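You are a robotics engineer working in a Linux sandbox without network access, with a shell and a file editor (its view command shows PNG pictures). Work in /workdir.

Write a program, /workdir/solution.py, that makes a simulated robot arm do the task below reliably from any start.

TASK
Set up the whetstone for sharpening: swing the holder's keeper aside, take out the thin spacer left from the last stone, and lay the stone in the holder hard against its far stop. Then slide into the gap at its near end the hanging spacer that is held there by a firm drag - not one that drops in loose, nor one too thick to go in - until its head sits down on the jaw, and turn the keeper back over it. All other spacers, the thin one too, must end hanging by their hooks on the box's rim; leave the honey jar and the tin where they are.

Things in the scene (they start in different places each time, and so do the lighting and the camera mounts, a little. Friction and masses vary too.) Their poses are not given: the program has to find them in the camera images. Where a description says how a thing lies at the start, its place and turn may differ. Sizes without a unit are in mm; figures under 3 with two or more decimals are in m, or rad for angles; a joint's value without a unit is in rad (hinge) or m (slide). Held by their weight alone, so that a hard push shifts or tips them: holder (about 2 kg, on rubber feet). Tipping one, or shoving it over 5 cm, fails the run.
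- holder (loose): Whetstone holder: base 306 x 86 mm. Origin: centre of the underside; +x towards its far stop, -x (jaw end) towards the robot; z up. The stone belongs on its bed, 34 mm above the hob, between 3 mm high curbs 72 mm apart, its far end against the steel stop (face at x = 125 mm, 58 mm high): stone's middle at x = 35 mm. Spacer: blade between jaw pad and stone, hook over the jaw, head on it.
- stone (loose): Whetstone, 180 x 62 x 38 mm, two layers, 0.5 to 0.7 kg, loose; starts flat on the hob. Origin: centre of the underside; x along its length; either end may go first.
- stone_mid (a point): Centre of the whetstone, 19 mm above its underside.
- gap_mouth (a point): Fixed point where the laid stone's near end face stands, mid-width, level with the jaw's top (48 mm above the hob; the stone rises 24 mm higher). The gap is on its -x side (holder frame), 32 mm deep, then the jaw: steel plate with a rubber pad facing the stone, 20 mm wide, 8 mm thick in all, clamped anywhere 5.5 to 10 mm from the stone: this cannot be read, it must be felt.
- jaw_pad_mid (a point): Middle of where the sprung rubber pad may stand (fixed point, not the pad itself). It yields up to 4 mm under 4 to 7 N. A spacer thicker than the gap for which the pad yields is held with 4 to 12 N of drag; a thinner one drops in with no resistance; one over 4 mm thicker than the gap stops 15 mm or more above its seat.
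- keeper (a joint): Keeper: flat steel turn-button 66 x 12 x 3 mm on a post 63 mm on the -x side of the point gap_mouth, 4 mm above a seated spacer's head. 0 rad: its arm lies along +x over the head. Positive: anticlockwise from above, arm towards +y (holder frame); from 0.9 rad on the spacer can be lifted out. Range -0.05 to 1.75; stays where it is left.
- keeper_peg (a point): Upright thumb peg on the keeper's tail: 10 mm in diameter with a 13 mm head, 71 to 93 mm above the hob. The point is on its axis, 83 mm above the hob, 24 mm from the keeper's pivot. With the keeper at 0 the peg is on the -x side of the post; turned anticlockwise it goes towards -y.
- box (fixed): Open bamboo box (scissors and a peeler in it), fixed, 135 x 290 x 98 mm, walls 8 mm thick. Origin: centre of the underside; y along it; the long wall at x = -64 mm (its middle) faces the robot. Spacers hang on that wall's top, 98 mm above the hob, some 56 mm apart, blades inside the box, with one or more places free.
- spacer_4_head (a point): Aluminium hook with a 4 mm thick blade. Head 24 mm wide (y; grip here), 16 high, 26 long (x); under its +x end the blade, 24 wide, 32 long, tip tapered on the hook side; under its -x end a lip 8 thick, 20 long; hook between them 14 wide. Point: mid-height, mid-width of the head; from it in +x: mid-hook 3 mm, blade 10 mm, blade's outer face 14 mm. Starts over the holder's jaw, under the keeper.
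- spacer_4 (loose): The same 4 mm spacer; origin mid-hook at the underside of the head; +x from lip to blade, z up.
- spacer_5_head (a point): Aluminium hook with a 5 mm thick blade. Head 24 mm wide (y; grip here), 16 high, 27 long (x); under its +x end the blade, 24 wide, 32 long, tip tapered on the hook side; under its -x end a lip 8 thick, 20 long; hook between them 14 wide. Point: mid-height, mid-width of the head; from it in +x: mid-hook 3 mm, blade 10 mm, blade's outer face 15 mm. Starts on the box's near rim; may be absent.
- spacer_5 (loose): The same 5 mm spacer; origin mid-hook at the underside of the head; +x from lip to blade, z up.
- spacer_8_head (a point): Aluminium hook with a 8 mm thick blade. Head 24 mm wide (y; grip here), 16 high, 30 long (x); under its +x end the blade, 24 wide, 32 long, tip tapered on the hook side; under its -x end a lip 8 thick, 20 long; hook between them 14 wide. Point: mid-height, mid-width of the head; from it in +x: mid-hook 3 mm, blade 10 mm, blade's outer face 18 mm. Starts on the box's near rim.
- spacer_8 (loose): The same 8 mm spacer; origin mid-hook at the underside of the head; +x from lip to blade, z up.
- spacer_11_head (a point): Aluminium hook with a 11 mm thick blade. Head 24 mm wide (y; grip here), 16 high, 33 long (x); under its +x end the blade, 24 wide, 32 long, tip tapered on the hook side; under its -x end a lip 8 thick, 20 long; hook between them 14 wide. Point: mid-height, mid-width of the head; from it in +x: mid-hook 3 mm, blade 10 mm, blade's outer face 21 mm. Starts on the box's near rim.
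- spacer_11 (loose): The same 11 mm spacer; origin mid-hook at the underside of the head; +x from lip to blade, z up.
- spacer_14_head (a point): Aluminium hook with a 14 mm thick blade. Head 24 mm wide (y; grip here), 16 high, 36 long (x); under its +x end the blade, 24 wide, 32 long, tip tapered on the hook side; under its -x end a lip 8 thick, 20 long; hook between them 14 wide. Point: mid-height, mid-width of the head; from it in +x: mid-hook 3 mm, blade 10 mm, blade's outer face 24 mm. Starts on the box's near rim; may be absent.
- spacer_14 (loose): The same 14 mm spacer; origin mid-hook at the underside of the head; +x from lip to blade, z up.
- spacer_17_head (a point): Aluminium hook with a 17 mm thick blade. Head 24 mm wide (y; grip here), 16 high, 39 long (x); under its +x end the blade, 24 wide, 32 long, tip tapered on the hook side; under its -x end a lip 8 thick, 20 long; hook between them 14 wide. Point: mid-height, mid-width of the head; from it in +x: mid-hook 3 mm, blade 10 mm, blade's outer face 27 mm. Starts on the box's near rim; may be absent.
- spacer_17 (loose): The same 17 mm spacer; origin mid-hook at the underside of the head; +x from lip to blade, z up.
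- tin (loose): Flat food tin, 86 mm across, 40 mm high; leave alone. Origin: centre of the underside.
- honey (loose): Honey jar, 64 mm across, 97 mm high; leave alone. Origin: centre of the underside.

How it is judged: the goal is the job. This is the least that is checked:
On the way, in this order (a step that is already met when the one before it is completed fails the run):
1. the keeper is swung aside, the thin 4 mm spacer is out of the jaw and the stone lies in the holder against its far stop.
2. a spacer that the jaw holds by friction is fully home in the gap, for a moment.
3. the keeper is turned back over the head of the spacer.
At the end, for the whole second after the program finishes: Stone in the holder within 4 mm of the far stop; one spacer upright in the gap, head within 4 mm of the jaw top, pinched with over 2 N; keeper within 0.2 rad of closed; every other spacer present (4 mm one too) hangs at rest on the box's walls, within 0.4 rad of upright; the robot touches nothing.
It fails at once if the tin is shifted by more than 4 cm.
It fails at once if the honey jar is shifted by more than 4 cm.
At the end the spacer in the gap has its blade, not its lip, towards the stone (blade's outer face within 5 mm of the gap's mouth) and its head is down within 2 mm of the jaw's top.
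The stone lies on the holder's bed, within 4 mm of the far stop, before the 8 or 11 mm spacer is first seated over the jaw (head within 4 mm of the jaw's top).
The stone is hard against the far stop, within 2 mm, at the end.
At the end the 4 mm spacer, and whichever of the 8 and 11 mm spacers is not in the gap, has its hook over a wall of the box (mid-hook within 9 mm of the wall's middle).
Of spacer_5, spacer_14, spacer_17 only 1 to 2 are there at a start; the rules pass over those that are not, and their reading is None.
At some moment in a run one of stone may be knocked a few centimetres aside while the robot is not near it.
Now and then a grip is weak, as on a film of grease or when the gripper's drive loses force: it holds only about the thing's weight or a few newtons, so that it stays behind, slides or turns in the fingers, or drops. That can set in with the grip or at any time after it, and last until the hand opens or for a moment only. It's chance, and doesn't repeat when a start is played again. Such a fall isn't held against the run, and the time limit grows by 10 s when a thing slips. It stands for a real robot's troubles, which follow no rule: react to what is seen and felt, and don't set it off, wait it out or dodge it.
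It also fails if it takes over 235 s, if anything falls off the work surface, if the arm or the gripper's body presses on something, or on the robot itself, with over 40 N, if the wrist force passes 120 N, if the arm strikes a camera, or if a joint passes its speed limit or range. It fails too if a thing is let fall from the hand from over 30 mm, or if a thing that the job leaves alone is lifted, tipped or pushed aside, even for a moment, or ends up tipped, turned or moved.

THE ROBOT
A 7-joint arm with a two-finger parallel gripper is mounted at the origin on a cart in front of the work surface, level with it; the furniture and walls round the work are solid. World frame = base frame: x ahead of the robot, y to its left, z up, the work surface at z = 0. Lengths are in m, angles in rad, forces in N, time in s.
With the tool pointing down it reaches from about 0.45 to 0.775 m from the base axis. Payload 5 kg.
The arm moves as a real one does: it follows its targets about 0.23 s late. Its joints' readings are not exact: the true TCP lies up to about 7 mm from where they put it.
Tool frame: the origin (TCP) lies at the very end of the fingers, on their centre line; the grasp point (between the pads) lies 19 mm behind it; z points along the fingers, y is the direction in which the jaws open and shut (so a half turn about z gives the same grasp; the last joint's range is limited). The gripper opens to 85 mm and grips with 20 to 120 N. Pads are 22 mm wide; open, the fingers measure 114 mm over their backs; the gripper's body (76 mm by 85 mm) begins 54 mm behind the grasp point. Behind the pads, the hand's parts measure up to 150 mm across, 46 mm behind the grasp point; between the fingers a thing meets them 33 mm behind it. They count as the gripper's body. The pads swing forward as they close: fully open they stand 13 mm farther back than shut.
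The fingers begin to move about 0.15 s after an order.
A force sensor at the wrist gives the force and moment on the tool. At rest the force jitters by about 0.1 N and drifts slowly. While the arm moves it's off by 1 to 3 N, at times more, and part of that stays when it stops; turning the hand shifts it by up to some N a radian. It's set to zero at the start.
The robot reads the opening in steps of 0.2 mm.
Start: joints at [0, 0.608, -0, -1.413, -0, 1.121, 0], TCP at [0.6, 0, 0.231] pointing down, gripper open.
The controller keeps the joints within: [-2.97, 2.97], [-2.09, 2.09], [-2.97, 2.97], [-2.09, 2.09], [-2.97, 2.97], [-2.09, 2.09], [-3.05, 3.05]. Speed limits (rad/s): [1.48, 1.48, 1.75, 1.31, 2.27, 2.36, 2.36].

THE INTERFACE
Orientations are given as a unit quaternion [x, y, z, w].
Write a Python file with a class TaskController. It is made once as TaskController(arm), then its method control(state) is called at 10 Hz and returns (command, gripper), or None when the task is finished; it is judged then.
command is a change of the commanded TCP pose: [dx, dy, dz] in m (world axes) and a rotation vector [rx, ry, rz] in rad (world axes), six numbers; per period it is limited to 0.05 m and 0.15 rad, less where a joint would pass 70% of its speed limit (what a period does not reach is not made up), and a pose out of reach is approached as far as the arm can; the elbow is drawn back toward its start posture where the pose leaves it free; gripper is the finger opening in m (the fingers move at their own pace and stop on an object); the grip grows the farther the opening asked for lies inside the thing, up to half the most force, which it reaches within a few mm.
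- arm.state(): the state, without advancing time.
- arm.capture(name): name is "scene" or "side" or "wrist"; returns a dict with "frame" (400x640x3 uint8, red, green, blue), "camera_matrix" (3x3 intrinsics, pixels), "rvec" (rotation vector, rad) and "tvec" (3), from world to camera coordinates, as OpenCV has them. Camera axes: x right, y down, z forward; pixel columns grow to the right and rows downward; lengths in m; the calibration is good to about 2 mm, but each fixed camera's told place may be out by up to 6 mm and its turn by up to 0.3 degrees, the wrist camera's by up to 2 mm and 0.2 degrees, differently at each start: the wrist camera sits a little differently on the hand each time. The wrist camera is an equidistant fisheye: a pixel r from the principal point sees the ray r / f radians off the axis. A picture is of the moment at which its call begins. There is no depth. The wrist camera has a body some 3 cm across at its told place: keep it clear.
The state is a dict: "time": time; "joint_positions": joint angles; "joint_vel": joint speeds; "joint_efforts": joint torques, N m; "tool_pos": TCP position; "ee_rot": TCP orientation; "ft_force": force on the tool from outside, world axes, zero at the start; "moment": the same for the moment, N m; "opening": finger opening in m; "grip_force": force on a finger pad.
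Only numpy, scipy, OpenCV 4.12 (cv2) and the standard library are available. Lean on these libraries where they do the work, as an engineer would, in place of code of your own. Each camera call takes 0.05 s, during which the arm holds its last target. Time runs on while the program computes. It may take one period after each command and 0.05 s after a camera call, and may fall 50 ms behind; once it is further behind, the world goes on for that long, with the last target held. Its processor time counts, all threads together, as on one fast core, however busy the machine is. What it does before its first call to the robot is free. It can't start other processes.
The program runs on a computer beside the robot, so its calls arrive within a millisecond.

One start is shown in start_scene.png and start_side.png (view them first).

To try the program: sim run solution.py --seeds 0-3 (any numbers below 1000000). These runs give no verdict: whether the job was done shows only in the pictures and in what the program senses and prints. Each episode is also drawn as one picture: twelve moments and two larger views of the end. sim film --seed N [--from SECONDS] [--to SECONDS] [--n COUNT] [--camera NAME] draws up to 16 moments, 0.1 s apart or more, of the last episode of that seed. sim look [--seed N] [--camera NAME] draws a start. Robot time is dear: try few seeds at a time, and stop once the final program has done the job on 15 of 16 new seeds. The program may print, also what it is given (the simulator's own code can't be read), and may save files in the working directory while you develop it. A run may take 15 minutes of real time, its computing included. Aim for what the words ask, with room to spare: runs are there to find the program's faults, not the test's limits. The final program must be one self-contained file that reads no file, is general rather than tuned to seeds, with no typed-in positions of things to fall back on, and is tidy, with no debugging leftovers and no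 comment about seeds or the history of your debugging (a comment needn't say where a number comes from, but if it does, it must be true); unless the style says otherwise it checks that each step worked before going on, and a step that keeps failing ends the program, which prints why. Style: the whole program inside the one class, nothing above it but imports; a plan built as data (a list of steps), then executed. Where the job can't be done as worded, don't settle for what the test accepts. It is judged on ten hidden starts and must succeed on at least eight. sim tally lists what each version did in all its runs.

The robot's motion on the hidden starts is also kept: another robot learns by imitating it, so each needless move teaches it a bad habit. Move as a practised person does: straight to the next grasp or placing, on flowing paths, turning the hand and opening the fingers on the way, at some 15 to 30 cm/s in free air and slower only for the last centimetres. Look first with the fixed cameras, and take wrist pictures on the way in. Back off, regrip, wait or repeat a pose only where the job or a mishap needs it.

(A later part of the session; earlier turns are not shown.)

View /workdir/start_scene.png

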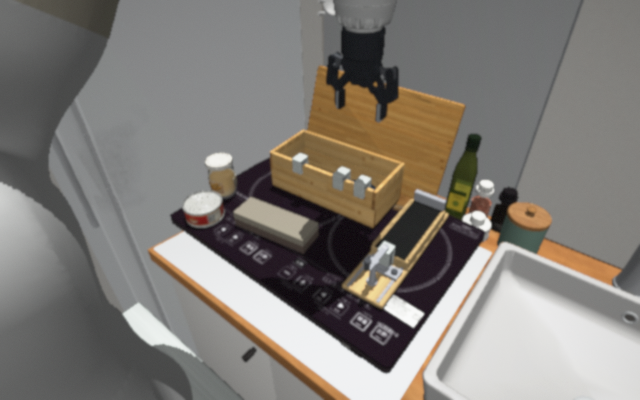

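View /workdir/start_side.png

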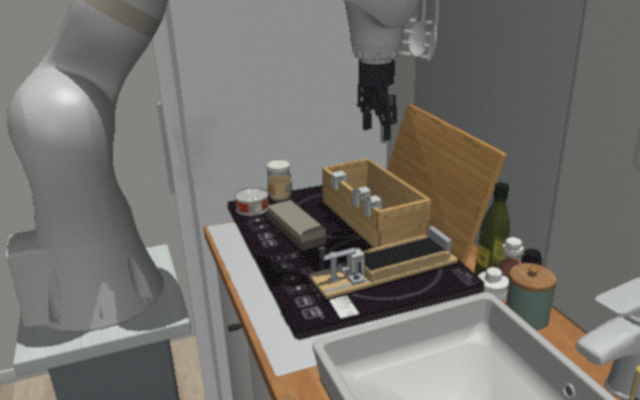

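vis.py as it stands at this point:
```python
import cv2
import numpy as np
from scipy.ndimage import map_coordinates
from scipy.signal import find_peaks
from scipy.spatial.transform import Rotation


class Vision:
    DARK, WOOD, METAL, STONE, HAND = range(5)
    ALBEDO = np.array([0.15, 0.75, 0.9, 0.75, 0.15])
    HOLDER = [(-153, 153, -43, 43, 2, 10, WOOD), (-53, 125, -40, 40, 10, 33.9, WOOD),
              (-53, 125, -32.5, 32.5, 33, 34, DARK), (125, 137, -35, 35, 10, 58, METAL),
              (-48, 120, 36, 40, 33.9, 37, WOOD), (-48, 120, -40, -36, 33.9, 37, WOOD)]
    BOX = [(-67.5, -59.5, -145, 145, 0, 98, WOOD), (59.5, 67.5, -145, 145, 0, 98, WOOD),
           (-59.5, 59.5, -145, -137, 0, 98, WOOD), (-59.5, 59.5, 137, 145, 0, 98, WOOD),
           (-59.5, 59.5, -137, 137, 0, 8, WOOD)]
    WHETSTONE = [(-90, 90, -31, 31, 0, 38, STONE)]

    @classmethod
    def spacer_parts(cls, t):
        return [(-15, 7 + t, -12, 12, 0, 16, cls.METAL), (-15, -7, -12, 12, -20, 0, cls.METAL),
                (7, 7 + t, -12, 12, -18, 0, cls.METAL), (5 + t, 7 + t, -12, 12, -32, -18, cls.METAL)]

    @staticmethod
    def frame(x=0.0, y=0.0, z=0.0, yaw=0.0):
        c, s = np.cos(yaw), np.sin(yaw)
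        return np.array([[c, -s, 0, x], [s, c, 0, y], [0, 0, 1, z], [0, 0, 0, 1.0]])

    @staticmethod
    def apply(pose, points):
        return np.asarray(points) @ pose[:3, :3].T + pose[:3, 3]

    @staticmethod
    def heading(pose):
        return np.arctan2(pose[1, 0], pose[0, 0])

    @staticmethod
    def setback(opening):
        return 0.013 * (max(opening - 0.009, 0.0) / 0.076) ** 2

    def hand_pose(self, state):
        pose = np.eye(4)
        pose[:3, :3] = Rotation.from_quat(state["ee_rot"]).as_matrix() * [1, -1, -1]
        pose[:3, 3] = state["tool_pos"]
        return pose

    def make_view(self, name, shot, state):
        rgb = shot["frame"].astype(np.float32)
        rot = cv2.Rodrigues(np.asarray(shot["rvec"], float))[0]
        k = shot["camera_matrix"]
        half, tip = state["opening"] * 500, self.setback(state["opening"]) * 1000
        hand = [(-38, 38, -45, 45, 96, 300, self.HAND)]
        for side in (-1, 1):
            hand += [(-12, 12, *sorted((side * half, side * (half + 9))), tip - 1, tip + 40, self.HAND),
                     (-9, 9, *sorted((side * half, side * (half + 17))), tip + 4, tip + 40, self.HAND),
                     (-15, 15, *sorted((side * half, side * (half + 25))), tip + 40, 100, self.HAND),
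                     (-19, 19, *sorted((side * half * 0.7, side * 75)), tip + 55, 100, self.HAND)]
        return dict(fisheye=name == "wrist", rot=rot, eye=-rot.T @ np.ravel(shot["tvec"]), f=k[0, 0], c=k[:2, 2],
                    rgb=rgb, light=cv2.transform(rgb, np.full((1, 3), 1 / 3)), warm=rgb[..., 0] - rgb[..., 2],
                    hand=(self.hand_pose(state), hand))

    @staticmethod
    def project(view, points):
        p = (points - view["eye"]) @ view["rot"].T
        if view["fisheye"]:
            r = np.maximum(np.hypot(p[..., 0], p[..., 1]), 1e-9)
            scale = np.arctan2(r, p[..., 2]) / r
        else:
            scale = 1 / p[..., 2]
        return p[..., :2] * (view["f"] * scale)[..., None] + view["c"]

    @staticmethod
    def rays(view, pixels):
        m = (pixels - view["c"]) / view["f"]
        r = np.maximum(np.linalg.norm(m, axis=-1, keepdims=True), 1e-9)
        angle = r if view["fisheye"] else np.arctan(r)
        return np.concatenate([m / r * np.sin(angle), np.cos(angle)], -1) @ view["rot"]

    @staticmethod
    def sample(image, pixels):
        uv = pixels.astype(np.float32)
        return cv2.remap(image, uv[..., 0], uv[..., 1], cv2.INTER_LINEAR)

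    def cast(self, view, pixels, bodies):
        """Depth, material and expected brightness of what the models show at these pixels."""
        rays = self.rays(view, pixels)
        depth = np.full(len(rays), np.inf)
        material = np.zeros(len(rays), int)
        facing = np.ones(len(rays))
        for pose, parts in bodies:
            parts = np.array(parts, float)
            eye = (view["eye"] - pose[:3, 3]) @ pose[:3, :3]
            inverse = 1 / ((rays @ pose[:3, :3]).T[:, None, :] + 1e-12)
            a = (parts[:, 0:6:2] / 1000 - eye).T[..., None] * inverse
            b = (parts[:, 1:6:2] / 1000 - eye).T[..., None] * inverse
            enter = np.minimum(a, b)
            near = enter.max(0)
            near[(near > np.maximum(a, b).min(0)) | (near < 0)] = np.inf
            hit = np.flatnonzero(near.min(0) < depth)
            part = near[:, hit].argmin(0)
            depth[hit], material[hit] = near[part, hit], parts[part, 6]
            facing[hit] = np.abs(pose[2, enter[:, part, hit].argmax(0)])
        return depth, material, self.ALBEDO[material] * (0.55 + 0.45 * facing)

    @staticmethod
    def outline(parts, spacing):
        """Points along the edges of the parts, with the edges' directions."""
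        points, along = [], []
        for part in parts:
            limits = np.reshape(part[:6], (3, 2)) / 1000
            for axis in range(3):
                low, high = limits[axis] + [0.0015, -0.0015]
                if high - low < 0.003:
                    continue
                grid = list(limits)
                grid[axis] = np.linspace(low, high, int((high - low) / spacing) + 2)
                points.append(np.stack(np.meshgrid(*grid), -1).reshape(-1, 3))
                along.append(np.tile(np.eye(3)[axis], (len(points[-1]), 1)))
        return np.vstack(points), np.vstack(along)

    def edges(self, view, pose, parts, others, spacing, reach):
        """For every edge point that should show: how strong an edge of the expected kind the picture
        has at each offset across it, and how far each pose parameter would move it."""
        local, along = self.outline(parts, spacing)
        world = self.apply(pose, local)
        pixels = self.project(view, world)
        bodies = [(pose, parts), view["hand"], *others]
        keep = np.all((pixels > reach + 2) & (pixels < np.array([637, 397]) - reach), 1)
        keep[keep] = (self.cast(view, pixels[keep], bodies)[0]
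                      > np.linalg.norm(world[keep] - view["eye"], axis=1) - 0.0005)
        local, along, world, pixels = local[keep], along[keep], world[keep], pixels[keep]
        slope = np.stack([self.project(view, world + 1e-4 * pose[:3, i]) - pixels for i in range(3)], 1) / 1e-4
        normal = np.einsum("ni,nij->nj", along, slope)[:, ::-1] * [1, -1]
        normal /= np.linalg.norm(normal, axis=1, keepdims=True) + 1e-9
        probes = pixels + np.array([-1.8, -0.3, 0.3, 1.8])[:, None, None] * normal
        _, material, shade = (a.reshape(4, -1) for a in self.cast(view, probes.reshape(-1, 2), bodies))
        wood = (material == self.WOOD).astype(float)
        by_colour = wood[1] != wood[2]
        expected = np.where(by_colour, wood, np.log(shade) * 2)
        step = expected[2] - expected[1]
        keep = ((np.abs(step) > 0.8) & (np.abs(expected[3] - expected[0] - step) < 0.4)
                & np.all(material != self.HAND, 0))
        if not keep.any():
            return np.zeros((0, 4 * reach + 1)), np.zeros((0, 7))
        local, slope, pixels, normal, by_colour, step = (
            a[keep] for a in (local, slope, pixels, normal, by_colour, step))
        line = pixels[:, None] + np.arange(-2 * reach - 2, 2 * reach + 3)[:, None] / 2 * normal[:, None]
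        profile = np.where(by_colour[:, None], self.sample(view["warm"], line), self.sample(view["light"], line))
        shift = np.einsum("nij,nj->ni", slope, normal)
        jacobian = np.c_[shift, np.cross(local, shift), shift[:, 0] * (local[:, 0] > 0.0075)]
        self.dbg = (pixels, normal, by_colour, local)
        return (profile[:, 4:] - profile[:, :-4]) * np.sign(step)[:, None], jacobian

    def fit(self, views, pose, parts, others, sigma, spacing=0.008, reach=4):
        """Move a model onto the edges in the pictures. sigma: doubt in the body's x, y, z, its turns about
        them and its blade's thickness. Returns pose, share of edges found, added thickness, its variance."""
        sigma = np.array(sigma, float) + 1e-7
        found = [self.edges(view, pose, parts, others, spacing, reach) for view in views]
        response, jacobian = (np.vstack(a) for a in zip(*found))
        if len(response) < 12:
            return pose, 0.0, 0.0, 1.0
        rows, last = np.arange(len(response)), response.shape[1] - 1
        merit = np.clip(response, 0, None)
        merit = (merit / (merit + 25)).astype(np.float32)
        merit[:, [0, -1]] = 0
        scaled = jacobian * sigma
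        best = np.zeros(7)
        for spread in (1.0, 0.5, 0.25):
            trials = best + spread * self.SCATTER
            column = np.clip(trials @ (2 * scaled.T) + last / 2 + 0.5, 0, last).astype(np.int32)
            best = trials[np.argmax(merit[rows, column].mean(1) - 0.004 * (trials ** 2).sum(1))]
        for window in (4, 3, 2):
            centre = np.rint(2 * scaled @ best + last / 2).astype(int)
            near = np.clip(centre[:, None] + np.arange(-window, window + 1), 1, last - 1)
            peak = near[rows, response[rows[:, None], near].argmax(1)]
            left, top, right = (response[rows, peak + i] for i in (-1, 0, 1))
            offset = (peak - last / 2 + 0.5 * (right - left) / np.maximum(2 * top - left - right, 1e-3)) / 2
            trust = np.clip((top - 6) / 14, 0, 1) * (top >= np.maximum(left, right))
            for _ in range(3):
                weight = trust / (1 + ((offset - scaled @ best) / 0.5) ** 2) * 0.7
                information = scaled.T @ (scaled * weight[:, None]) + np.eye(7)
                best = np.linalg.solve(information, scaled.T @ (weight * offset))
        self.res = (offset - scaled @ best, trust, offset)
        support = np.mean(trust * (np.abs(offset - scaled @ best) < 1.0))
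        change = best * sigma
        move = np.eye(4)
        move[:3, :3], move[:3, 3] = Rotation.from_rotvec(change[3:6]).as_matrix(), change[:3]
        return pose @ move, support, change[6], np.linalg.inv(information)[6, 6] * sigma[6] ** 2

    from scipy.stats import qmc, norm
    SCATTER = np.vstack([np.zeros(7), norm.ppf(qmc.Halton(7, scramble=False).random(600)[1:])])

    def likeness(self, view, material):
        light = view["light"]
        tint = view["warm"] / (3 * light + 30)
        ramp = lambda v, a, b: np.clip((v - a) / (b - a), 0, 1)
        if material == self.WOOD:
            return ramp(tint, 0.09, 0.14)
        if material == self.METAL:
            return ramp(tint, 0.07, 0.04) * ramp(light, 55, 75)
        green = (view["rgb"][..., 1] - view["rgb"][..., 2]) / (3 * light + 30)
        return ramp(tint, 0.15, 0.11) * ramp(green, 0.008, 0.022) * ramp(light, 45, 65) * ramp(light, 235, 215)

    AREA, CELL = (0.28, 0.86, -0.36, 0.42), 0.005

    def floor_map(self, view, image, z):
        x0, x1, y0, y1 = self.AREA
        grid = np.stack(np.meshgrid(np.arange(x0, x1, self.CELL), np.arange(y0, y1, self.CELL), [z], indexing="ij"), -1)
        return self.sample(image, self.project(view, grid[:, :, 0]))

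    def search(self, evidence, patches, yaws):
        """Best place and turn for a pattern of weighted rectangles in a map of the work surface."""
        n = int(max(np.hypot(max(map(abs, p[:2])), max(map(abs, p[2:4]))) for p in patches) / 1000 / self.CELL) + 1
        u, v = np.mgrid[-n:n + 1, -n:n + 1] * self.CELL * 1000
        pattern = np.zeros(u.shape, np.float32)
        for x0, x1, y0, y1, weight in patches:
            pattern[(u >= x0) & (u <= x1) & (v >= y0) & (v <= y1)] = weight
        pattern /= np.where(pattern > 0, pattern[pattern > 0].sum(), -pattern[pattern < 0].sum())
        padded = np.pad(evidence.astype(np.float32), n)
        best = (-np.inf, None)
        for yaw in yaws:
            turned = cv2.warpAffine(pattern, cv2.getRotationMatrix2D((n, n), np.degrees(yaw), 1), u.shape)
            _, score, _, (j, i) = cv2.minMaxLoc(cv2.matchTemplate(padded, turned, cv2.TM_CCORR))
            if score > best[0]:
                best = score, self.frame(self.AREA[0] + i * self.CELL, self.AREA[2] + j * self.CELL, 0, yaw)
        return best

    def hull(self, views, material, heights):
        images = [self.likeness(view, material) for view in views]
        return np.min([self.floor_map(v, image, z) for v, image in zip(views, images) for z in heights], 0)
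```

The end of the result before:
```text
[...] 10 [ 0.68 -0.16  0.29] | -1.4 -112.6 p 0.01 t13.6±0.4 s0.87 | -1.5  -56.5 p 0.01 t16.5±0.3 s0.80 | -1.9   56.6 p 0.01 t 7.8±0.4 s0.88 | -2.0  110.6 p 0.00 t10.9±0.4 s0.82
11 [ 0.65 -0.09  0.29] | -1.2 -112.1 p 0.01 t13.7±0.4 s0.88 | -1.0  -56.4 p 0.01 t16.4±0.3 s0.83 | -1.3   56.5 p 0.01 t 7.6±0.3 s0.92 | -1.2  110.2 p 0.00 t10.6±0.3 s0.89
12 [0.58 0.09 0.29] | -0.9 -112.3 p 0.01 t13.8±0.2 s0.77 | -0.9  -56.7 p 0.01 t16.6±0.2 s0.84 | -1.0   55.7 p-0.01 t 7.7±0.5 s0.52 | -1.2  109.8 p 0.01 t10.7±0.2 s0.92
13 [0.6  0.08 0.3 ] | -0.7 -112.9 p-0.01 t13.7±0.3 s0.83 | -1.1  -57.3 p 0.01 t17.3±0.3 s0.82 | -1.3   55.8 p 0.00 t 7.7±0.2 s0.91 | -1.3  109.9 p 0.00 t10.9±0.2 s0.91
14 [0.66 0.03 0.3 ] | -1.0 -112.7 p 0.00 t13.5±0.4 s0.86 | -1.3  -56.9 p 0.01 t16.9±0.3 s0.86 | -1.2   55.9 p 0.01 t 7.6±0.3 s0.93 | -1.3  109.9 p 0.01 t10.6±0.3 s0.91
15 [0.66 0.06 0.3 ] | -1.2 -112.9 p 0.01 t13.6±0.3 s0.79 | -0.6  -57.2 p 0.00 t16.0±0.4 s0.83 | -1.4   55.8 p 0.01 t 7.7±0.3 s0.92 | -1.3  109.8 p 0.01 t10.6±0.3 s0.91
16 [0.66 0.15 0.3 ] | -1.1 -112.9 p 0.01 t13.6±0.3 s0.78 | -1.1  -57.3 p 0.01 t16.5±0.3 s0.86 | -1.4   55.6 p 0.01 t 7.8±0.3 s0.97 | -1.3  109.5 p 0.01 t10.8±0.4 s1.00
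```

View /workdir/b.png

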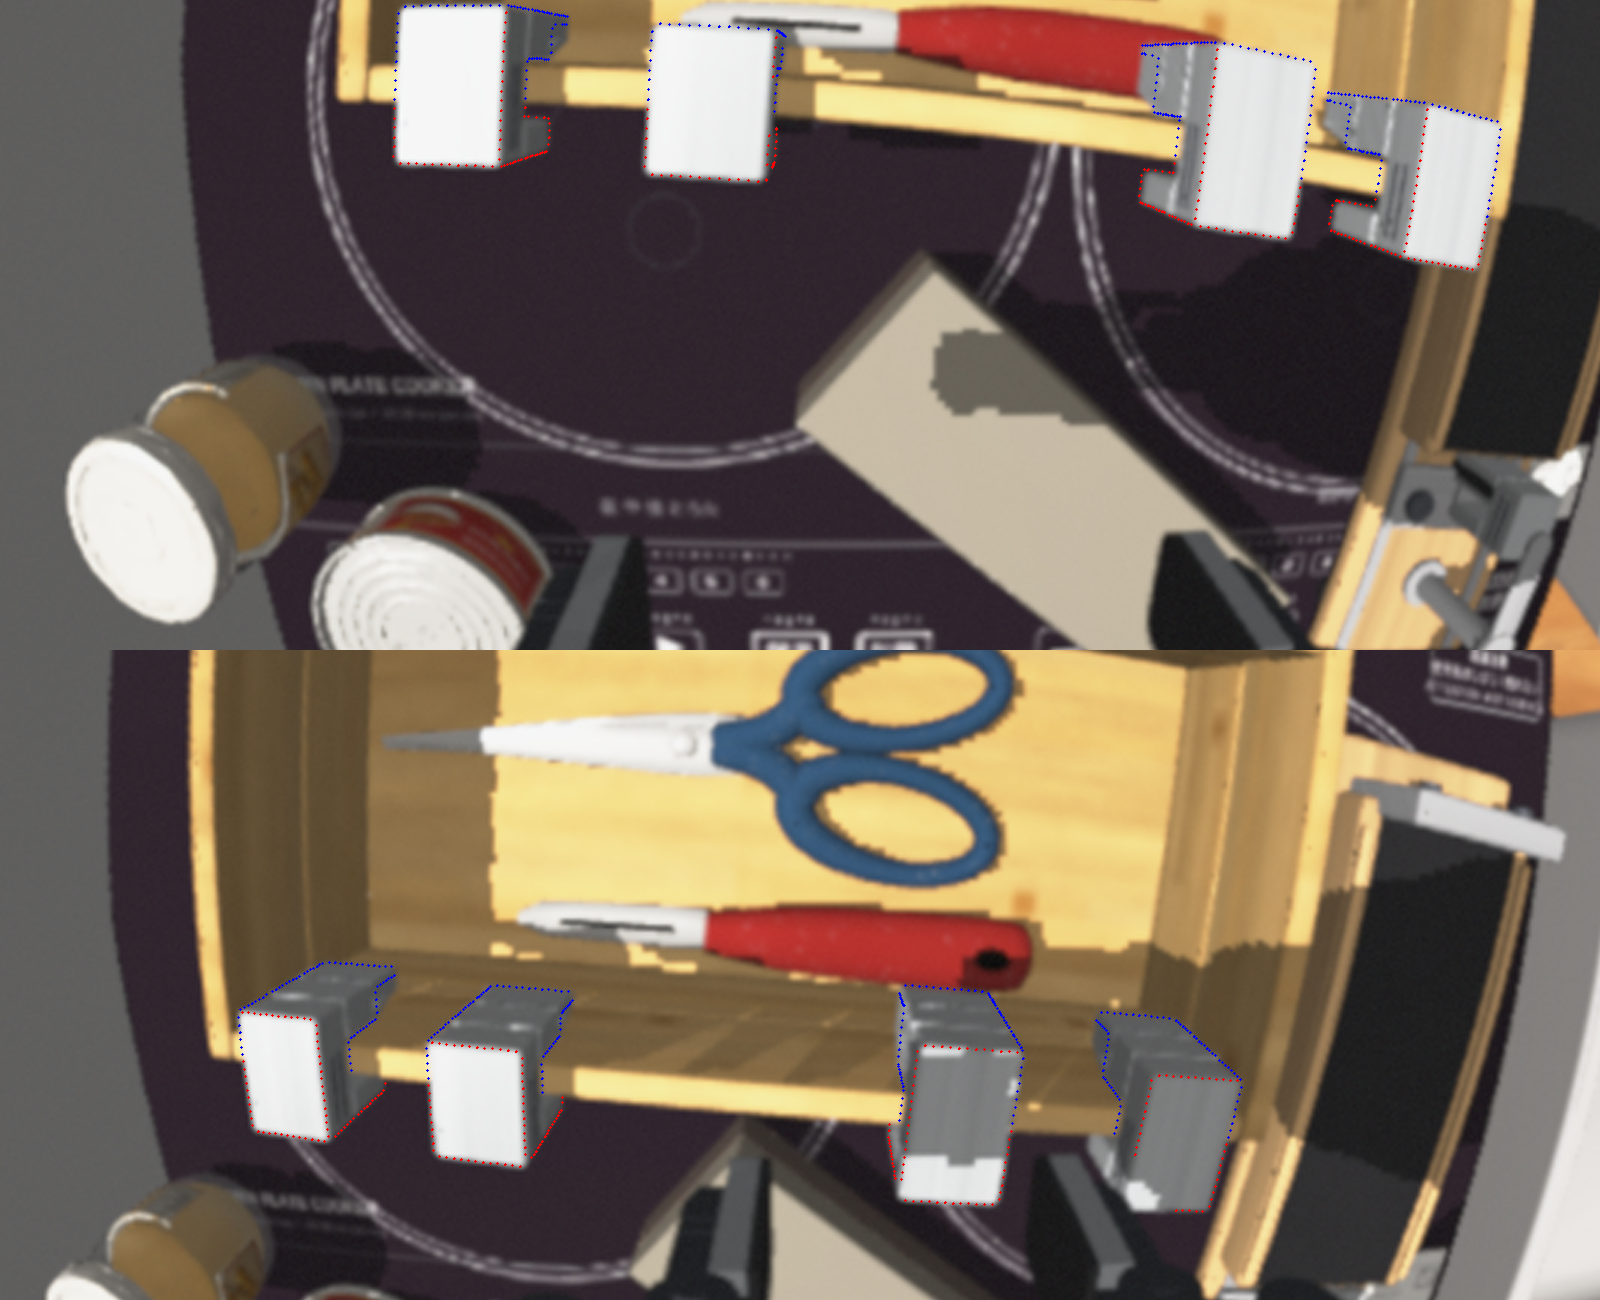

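```bash
cd /workdir; cat > solution.py <<'E'
import cv2
import numpy as np
from scipy.ndimage import gaussian_filter1d
from scipy.signal import find_peaks
from scipy.spatial.transform import Rotation
from scipy.stats import norm, qmc


class TaskController:
    """Sets up the whetstone holder.

    Things are modelled as a few blocks each and fitted to edges in the pictures. Poses are 4x4 matrices
    in the frame the joints report; a thing is measured again with the wrist camera on the way to it, so
    the arm's own error drops out. The hand frame has its origin at the TCP, the jaws along y and z up.
    """

    class Setback(Exception):
        """A step did not work; the plan goes on from the step `resume`, or repeats this one."""

        def __init__(self, reason, resume=None):
            super().__init__(reason)
            self.resume = resume

    # Blocks: x, y and z limits in mm, and what they look like.
    DARK, WOOD, METAL, STONE, HAND = range(5)
    ALBEDO = np.array([0.15, 0.75, 0.9, 0.75, 0.15])
    HOLDER = [(-155, 151, -43, 43, 5, 13, WOOD), (-53, 125, -40, 40, 13, 33.9, WOOD),
              (-53, 125, -32.5, 32.5, 33, 34, DARK), (125, 137, -34.5, 34.5, 13, 58, METAL),
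              (-48, 120, 36, 40, 33.9, 37, WOOD), (-48, 120, -40, -36, 33.9, 37, WOOD)]
    JAW = [(-89, -62, -35, 35, 13, 18, METAL), (-71, -63, -10, 10, 18, 48, METAL)]
    KEEPER = [(-24, 46, -6, 6, 68, 71, METAL)]
    BOX = [(-67.5, -59.5, -145, 145, 0, 98, WOOD), (59.5, 67.5, -145, 145, 0, 98, WOOD),
           (-59.5, 59.5, -145, -137, 0, 98, WOOD), (-59.5, 59.5, 137, 145, 0, 98, WOOD),
           (-59.5, 59.5, -137, 137, 0, 8, WOOD)]
    WHETSTONE = [(-90, 90, -31, 31, 0, 38, STONE)]

    # Places in the holder's and the box's frames, m.
    STONE_X, BED_Z, GAP_X, JAW_Z, PIVOT_X, PEG_RADIUS = 0.035, 0.034, -0.055, 0.048, -0.118, 0.024
    WALL_X, RIM_Z = -0.0635, 0.098
    KEEPER_OPEN = 1.25
    SIZES = np.array([5, 8, 11, 14, 17])

    AREA, CELL = (0.28, 0.86, -0.36, 0.42), 0.005
    SCATTER = np.vstack([np.zeros(7), norm.ppf(qmc.Halton(7, scramble=False).random(600)[1:])])

    FAST, NEAR, TURN_RATE, RADIAL_SPEED, LEAD = 0.25, 0.09, 1.0, 0.18, 0.8
    NARROW, WIDE = 0.038, 0.085
    TRIES = 4

    def __init__(self, arm):
        self.arm = arm
        self.plan = [
            ("survey the scene", self.survey, ()),
            ("swing the keeper aside", self.turn_keeper, (self.KEEPER_OPEN,)),
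            ("hang up the thin spacer", self.clear_jaw, ()),
            ("lay the stone", self.lay_stone, ()),
            ("fit a spacer", self.fit_spacer, ()),
            ("close the keeper", self.turn_keeper, (0.0,)),
            ("withdraw", self.withdraw, ()),
        ]
        self.state = self.ref = self.sent = None
        self.opening = self.WIDE
        self.holder = self.box = self.stone = None
        self.keeper = 0.0
        self.spacers = []
        self.held = None
        self.script = self.execute()

    def control(self, state):
        self.state = state
        return next(self.script, None)

    def execute(self):
        self.ref = self.sent = self.to_vector(self.hand_pose(self.state))
        names = [name for name, _, _ in self.plan]
        failures = dict.fromkeys(names, 0)
        index = 0
        while index < len(self.plan):
            name, action, arguments = self.plan[index]
            try:
                yield from action(*arguments)
                index += 1
            except self.Setback as setback:
                failures[name] += 1
                print(f"{self.state['time']:.1f} s, {name}: {setback}")
                if failures[name] >= self.TRIES:
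                    print(f"Giving up: could not {name}.")
                    return
                index = names.index(setback.resume or name)

    # ------------------------------------------------------------------ steps

    def survey(self):
        views = [self.look(name) for name in ("scene", "side", "wrist")]
        wrist = views[2]
        yaws = np.arange(-0.6, 0.61, 0.05)
        wood = (self.hull(views[:2], self.WOOD, (0.01, 0.09)) + self.hull([wrist], self.WOOD, (self.RIM_Z,))) / 2
        box = self.search(wood, [(-90, 80, -165, 165, -1), (-67, 67, -145, 145, 1), (-50, 50, -125, 125, 0)], yaws)
        lit = np.mean([self.floor_map(view, np.maximum(self.likeness(view, self.WOOD),
                                                       self.ramp(view["light"], 62, 82)), self.BED_Z)
                       for view in views], 0)
        holder = self.search(lit, [(-150, 140, -30, 30, 2), (-50, 120, -40, 40, 3), (-90, -65, -30, 30, 4),
                                   (-50, 120, -30, 30, -1), (-160, 120, 60, 70, -1), (-160, 120, -75, -62, -1),
                                   (-190, -170, -45, 45, -1)], yaws)
        self.box, box_seen = self.home_in([wrist], box, self.BOX, [])
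        self.holder, holder_seen = self.home_in([wrist, views[0]], holder, self.HOLDER, [(self.box, self.BOX)])
        if min(box_seen, holder_seen) < 0.35:
            raise self.Setback("the box or the holder is not to be seen")
        self.spacers = [dict(size=4, on="holder", pose=self.frame(self.GAP_X - 0.012, 0, self.JAW_Z))]
        self.find_stone(views[:2])
        self.find_hanging(views[0], wrist)
        yield from self.pause(0)

    def turn_keeper(self, goal):
        """Push the thumb peg round with the inside of one finger."""
        side = np.sign(goal - self.keeper)

        def beside_peg(angle, z, slack):
            peg = self.holder @ self.frame(self.PIVOT_X, 0, z, angle) @ self.frame(-self.PEG_RADIUS, 0, 0, -angle / 2)
            return self.within_reach(peg @ self.frame(0, -side * (self.NARROW / 2 - 0.0065 - slack)))

        start = self.keeper
        yield from self.reach(lambda: beside_peg(start, 0.081, 0.005), 0.024, self.NARROW, self.watch_holder)
        arc = [beside_peg(angle, 0.081, 0.0) for angle in np.linspace(start, goal, 7)]
        yield from self.move(lambda: arc, [0.045] * len(arc), limit=15)
        self.keeper = goal
        yield from self.move(lambda: [beside_peg(goal, 0.085, 0.003), beside_peg(goal, 0.108, 0.004)], [self.NEAR] * 2)
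        self.see_keeper(self.look("wrist"))
        if abs(self.keeper - goal) > (0.2 if goal else 0.12):
            raise self.Setback(f"the keeper stands at {self.keeper:.2f} rad")

    def clear_jaw(self):
        thin = self.spacers[0]
        yield from self.pick_spacer(thin)
        yield from self.hang(thin)

    def lay_stone(self):
        self.find_stone([self.look("scene"), self.look("side")])
        yield from self.reach(self.stone_grasp, 0.05, self.WIDE, self.watch_stone, self.RIM_Z + 0.035)
        yield from self.grip(0.062)
        self.held = dict(parts=self.WHETSTONE, pose=np.linalg.inv(self.hand_pose(self.state)) @ self.stone, width=0.062)
        self.held["pose"][1, 3] = 0.0

        def over_bed():
            return self.carry_pose(self.holder @ self.frame(self.STONE_X - 0.0027, 0, self.BED_Z + 0.004))

        yield from self.reach(over_bed, 0.035, None, self.watch_holder, 0.145, rise=0.11)
        yield from self.pause(2)
        yield from self.feel(self.holder[:3, 0], 0.008, 4.0, 1.5)
        yield from self.feel(-self.holder[:3, 2], 0.010, 6.0, 5.0)
        self.stone = self.hand_pose(self.state) @ self.held["pose"]
        yield from self.release(0.078)
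        yield from self.move(lambda: [self.shifted(self.to_pose(self.ref0), 0.04)], [0.15])
        view = self.look("wrist")
        self.watch_holder(view)
        self.watch_stone(view)
        print("stone", (np.linalg.inv(self.holder) @ self.stone)[:3, 3])

    def fit_spacer(self):
        for size in (8, 11):
            spacer = next(s for s in self.spacers if s["size"] == size)
            yield from self.pick_spacer(spacer)
            if (yield from self.try_in_gap(spacer)):
                return
            yield from self.hang(spacer)
        raise self.Setback("no spacer is held by the jaw")

    def withdraw(self):
        yield from self.move(lambda: [self.shifted(self.to_pose(self.ref0), 0.04)], [0.15])
        yield from self.pause(2)

    # ------------------------------------------------------------------ handling

    def stone_grasp(self):
        yaw = self.heading(self.stone)
        yaw -= np.pi * np.round((yaw - self.heading(self.holder)) / np.pi)
        self.stone = self.frame(*self.stone[:3, 3], yaw)
        return self.within_reach(self.stone @ self.frame(0, 0, 0.005))

    def spacer_pose(self, spacer):
        return getattr(self, spacer["on"]) @ spacer["pose"]

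    def pick_spacer(self, spacer):
        def watch(view):
            (self.watch_box if spacer["on"] == "box" else self.watch_holder)(view)
            self.see_spacer(view, spacer)

        def grasp():
            return self.spacer_pose(spacer) @ self.frame(-0.003, 0, 0.0035)

        yield from self.reach(grasp, 0.028, self.NARROW, watch, 0.14 if spacer["on"] == "box" else 0.0)
        yield from self.grip(0.024)
        pose = np.linalg.inv(self.hand_pose(self.state)) @ self.spacer_pose(spacer)
        pose[1, 3] = 0.0
        self.held = dict(parts=self.spacer_parts(spacer["size"]), pose=pose, width=0.024)
        spacer["on"] = None

    def hang(self, spacer):
        taken = np.array([s["pose"][1, 3] for s in self.spacers if s["on"] == "box"])
        places = np.arange(-0.114, 0.1145, 0.001)
        room = np.abs(places[:, None] - taken).min(1)
        place = self.frame(self.WALL_X, places[np.argmax(np.minimum(room, 0.056) - 0.02 * places)], self.RIM_Z)
        yield from self.reach(lambda: self.carry_pose(self.shifted(self.box @ place, 0.0015)), 0.042, None,
                              self.watch_box, 0.165, rise=0.04)
        yield from self.pause(1)
        yield from self.release(self.NARROW)
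        spacer.update(on="box", pose=place)

    def try_in_gap(self, spacer):
        place = self.frame(self.GAP_X - 0.007 - spacer["size"] / 1000, 0, self.JAW_Z)
        yield from self.reach(lambda: self.carry_pose(self.holder @ place @ self.frame(-0.003, 0, 0.038)), 0.028,
                              None, self.watch_holder, 0.165, rise=0.04)
        yield from self.pause(2)
        zero = self.state["ft_force"].copy()
        ahead = self.holder[:3, 0]
        yield from self.feel(ahead, 0.008, 2.5, 0.5)
        drags = []
        while True:
            force = self.state["ft_force"] - zero
            height = (np.linalg.inv(self.holder) @ self.hand_pose(self.state) @ self.held["pose"])[2, 3] - self.JAW_Z
            if 0.003 < height < 0.012:
                drags.append(force[2])
            drag = np.median(drags) if drags else 0.0
            if height < 0.005 and drag < 2.0:
                print("loose", drags)
                return False
            if force[2] > (drag + 8 if height < 0.003 else 22) or height < -0.004:
                break
            sideways = np.clip((force @ ahead) * 0.00005, -0.0004, 0.0004)
            yield from self.nudge(ahead * sideways + [0, 0, -0.0025 if height > 0.007 else -0.0007])
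        print("drag", drags, height)
        if height > 0.006:
            return False
        spacer.update(on="holder", pose=place)
        yield from self.release(self.NARROW)
        return True

    def grip(self, width):
        self.opening = width - 0.012
        for _ in range(12):
            before = self.state["opening"]
            yield from self.pause(1)
            if self.state["grip_force"] > 5 and abs(self.state["opening"] - before) < 0.0005:
                break
        if abs(self.state["opening"] - width) > 0.004:
            raise self.Setback("the fingers closed on nothing of the right width")

    def release(self, opening):
        self.opening, width, self.held = opening, self.held["width"], None
        for _ in range(10):
            yield from self.pause(1)
            if self.state["opening"] > width + 0.003:
                break

    def carry_pose(self, place):
        return place @ np.linalg.inv(self.held["pose"])

    # ------------------------------------------------------------------ motion

    def send(self, ref, lead=0.0):
        """One control period. Aiming a little ahead of a moving target makes up for most of the arm's lag."""
        target = ref + lead * (ref - self.ref)
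        turn = Rotation.from_euler("ZYX", target[3:]) * Rotation.from_euler("ZYX", self.sent[3:]).inv()
        command = np.r_[target[:3] - self.sent[:3], turn.as_rotvec()]
        self.ref, self.sent = ref, target
        yield command, self.opening

    def pause(self, periods):
        for _ in range(periods):
            yield from self.send(self.ref)

    def nudge(self, shift):
        yield from self.send(self.ref + np.r_[shift, 0, 0, 0], self.LEAD)

    def move(self, route, speeds, watch=None, limit=None, opening=None):
        """Flow through the poses that route() gives; it is asked anew as the pictures come in."""
        start = self.ref0 = self.ref
        points = np.array([start, *map(self.to_vector, route())])
        legs = np.diff(points, axis=0)
        radial = np.abs(np.diff(np.hypot(points[:, 0], points[:, 1])))
        times = np.cumsum(np.r_[0, np.max([np.linalg.norm(legs[:, :3], axis=1) / speeds, radial / self.RADIAL_SPEED,
                                           np.linalg.norm(legs[:, 3:], axis=1) / self.TURN_RATE], 0) + 1e-6])
        periods = int(np.ceil(times[-1] / 0.1))
        clock = np.arange(-1, periods + 3) * times[-1] / periods
        shares = np.array([np.convolve(np.interp(clock, times, unit), np.ones(3) / 3, "valid")
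                           for unit in np.eye(len(points))]).T
        for count, share in enumerate(shares):
            if watch and (len(shares) - count) % 3 == 0 and count > 1:
                watch(self.look("wrist"))
                points = np.array([start, *map(self.to_vector, route())])
            if opening is not None and share[0] < 0.3:
                self.opening = opening
            yield from self.send(share @ points, self.LEAD)

    def reach(self, goal, drop, opening, watch, ceiling=0.0, rise=0.02):
        """Rise clear, arch over and come straight down the last `drop` onto goal()."""
        here = self.to_pose(self.ref)

        def route():
            end = goal()
            first, last = self.shifted(here, rise), self.shifted(end, drop)
            top = max(ceiling, first[2, 3], last[2, 3])
            a, b = self.to_vector(first), self.to_vector(last)
            arch = [self.to_pose(np.r_[(a + u * (b - a))[:2], top, (a + u * (b - a))[3:]]) for u in (0.1, 0.9)]
            return [first, *arch, last, end]

        yield from self.move(route, [0.15, self.FAST, self.FAST, 0.15, self.NEAR], watch, opening=opening)

    def feel(self, direction, travel, touch, rest):
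        """Creep until something pushes back."""
        zero = self.state["ft_force"].copy()
        for _ in range(int(travel / 0.0008)):
            yield from self.nudge(direction * 0.0008)
            if (zero - self.state["ft_force"]) @ direction > touch:
                break
        yield from self.pause(3)

    def within_reach(self, pose):
        """Lean the hand outwards, about its tip, where upright it would be too close to the base."""
        radius = np.hypot(*pose[:2, 3])
        lean = np.arcsin(max(0.424 - radius, 0.0) / 0.3)
        leaned = pose.copy()
        leaned[:3, :3] = Rotation.from_rotvec(np.array([-pose[1, 3], pose[0, 3], 0]) * lean / radius).as_matrix() @ pose[:3, :3]
        return leaned

    # ------------------------------------------------------------------ keeping track of things

    def bodies(self, *skip):
        """All modelled things but those named, as (pose, blocks)."""
        things = dict(box=(self.box, self.BOX), holder=(self.holder, self.HOLDER), jaw=(self.holder, self.JAW),
                      keeper=(self.holder @ self.frame(self.PIVOT_X, yaw=self.keeper), self.KEEPER))
        if self.stone is not None and not (self.held and self.held["parts"] is self.WHETSTONE):
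            things["stone"] = (self.stone, self.WHETSTONE)
        for spacer in self.spacers:
            if spacer["on"]:
                things[id(spacer)] = (self.spacer_pose(spacer), self.spacer_parts(spacer["size"]))
        if self.held:
            things["held"] = (self.hand_pose(self.arm.state()) @ self.held["pose"], self.held["parts"])
        return [body for name, body in things.items() if name not in skip]

    def home_in(self, views, pose, parts, others):
        pose = self.fit(views, pose, parts, others, [0.006, 0.006, 0, 0, 0, 0.04, 0], reach=10)[0]
        return self.fit(views, pose, parts, others, [0.002, 0.002, 0, 0, 0, 0.01, 0])[:2]

    def find_stone(self, views):
        rough = self.search(self.hull(views, self.STONE, (0.036,)), [(-105, 105, -46, 46, -1), (-90, 90, -31, 31, 1)],
                            np.arange(0, np.pi, 0.1))
        self.stone, seen = self.home_in(views[:1], rough, self.WHETSTONE, self.bodies("stone"))
        if seen < 0.3:
            raise self.Setback("the stone is not to be seen")

    def find_hanging(self, scene, wrist):
        places = np.arange(-0.135, 0.135, 0.002)
        top = np.stack(np.meshgrid(np.linspace(-0.011, 0.008, 4), np.linspace(-0.01, 0.01, 5), [0.016]), -1)
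        points = top.reshape(-1, 3) + [self.WALL_X, 0, self.RIM_Z] + places[:, None, None] * [0, 1, 0]
        metal = sum(self.sample(self.likeness(view, self.METAL), self.project(view, self.apply(box, points))).mean(1)
                    for view, box in ((wrist, self.box), (scene, self.home_in([scene], self.box, self.BOX, [])[0])))
        hanging = [dict(size=10, on="box", pose=self.frame(self.WALL_X, places[peak], self.RIM_Z))
                   for peak in find_peaks(gaussian_filter1d(metal / 2, 2), height=0.5, distance=18)[0]]
        self.spacers += hanging
        for spacer in hanging:
            for sigma, reach in (([0.002, 0.003, 0, 0, 0, 0.03, 0.003], 8), ([0.001, 0.001, 0, 0, 0, 0.02, 0.002], 4)):
                pose, _, thicker, _ = self.fit([wrist], self.spacer_pose(spacer), self.spacer_parts(spacer["size"]),
                                               self.bodies(id(spacer)), sigma, 0.002, reach)
                spacer["pose"] = np.linalg.inv(self.box) @ pose
                spacer["size"] = np.clip(spacer["size"] + thicker * 1000, 3, 19)
            print("size", spacer["size"], spacer["pose"][1, 3])
            spacer["size"] = self.SIZES[np.argmin(np.abs(self.SIZES - spacer["size"] - 0.3))]

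    def watch_holder(self, view):
        self.watch_held(view)
        pose, seen, _, _ = self.fit([view], self.holder, self.HOLDER, self.bodies("holder"),
                                    [0.002, 0.002, 0.001, 0, 0, 0.008, 0], reach=6)
        if seen > 0.4:
            self.holder = pose

    def watch_box(self, view):
        self.watch_held(view)
        pose, seen, _, _ = self.fit([view], self.box, self.BOX, self.bodies("box"),
                                    [0.002, 0.002, 0.001, 0, 0, 0.008, 0], reach=5)
        if seen > 0.4:
            self.box = pose

    def watch_stone(self, view):
        pose, seen, _, _ = self.fit([view], self.stone, self.WHETSTONE, self.bodies("stone"),
                                    [0.004, 0.004, 0.0005, 0, 0, 0.02, 0], 0.005, 10)
        if seen > 0.45:
            self.stone = pose

    def watch_held(self, view):
        pass

    def see_spacer(self, view, spacer):
        pose, seen, _, _ = self.fit([view], self.spacer_pose(spacer), self.spacer_parts(spacer["size"]),
                                    self.bodies(id(spacer)), [0.002, 0.0015, 0, 0, 0, 0.01, 0], 0.002, 7)
        if seen > 0.4:
            spacer["pose"] = np.linalg.inv(getattr(self, spacer["on"])) @ pose
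        return seen

    def see_keeper(self, view):
        pivot = self.holder @ self.frame(self.PIVOT_X)
        pose, seen, _, _ = self.fit([view], pivot @ self.frame(yaw=self.keeper), self.KEEPER, self.bodies("keeper"),
                                    [0.0007, 0.0007, 0, 0, 0, 0.1, 0], 0.002, 10)
        self.keeper = self.heading(np.linalg.inv(pivot) @ pose)
        print("keeper", self.keeper, seen)

    # ------------------------------------------------------------------ pictures

    def look(self, name):
        state = self.arm.state()
        return self.make_view(name, self.arm.capture(name), state)

E
python3 - <<'E'
v=open('vis.py').read()
s=open('solution.py').read()
body=v[v.index('    def make_view'):]
body=body.replace('''    from scipy.stats import qmc, norm
    SCATTER = np.vstack([np.zeros(7), norm.ppf(qmc.Halton(7, scramble=False).random(600)[1:])])

''','').replace('''    AREA, CELL = (0.28, 0.86, -0.36, 0.42), 0.005

''','').replace("        ramp = lambda v, a, b: np.clip((v - a) / (b - a), 0, 1)\n","        ramp = self.ramp\n").replace("        return best\n","        return best[1]\n")
geo=v[v.index('    @classmethod\n    def spacer_parts'):v.index('    def make_view')]
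geo=geo.replace("(7, 7 + t, -12, 12, -18, 0, cls.METAL), (5 + t, 7 + t, -12, 12, -32, -18, cls.METAL)","(7, 7 + t, -12, 12, -22, 0, cls.METAL), (7 + t / 2, 7 + t, -12, 12, -32, -22, cls.METAL)")
geo+='''    @staticmethod
    def to_vector(pose):
        return np.r_[pose[:3, 3], Rotation.from_matrix(pose[:3, :3]).as_euler("ZYX")]

    @staticmethod
    def to_pose(vector):
        pose = np.eye(4)
        pose[:3, :3], pose[:3, 3] = Rotation.from_euler("ZYX", vector[3:]).as_matrix(), vector[:3]
        return pose

    def shifted(self, pose, height):
        return self.frame(z=height) @ pose

    @staticmethod
    def ramp(values, low, high):
        return np.clip((values - low) / (high - low), 0, 1)
'''
open('solution.py','w').write(s+body+'\n    # ------------------------------------------------------------------ geometry\n\n'+geo)
E
cat > devtail.py <<'E'

import pickle, time, copy, traceback, builtins
Base = TaskController
class TaskController(Base):
    def __init__(s, arm):
        s.L=[]; s.S=[]; s.P=[]; s.F=[]
        global print
        def pr(*a):
            s.P.append((s.state['time'],a)); builtins.print(*a)
        print=pr
        Base.__init__(s, arm)
    def where(s):
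        g=s.script; n=[]
        while g is not None and hasattr(g,'gi_code'): n.append(g.gi_code.co_name); g=g.gi_yieldfrom
        return '/'.join(n[1:-1])
    def make_view(s,name,shot,state):
        s.S.append(dict(shot,name=name,state=state,w=s.L[-1]['w'] if s.L else '',mem=copy.deepcopy({k:getattr(s,k) for k in ('holder','box','stone','keeper','spacers','held')})))
        return Base.make_view(s,name,shot,state)
    def fit(s,views,pose,parts,*a,**k):
        r=Base.fit(s,views,pose,parts,*a,**k); s.F.append((len(s.S)-1,tuple(parts[0][:2]),pose,r)); return r
    def control(s, st):
        t=time.process_time()
        try: r=Base.control(s,st)
        except Exception: builtins.print(traceback.format_exc()); r=None
        s.L.append(dict(st,ref=s.ref,sent=s.sent,op=s.opening,w=s.where(),cpu=time.process_time()-t))
        if r is None or st['time']>228:
            for n in ('scene','side','wrist'): s.look(n)
            h=s.S[0]['tvec']; key=f'{abs(h[0])*1e5:.0f}'
            pickle.dump((s.S,s.L,s.P,s.F),open(f'd/r_{key}.pkl','wb')); builtins.print('saved',key)
            return None
        return r
E
cat > go.sh <<'E'
cd /workdir; cat solution.py ${2:-devtail.py} > dev.py; sim run dev.py --seeds $1
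E
time sh go.sh 1
```

```text
seed 1: ran (32.05 s, 0.15 s of it while the program computed)
  peaks (forces smoothed over 0.04 s; joint_speed as a share of its limit): {'wrist_N': 41.11, 'joint_speed': 0.38}
  printed:
    size 7.529995205049911 -0.11338358171822062
    size 10.385216348938517 6.952474000407327e-05
    size 4.63099110540084 0.11235327070863543
    keeper 1.064733847172846 0.38326473917279924
    stone [0.03521009 0.00097022 0.03532482]
    drag [np.float64(5.512910523679067), np.float64(5.550400534249711), np.float64(5.4804733072553695), np.float64(4.925135328930091), np.float64(5.068406164994059)] 0.0014324819862519614
    keeper -0.0229246231756749 0.55
    saved 31471
seed 1 drawn, picture: /workdir/pics/film_10_1.png
1 run

real	2m16.251s
user	0m0.075s
sys	0m0.024s
```

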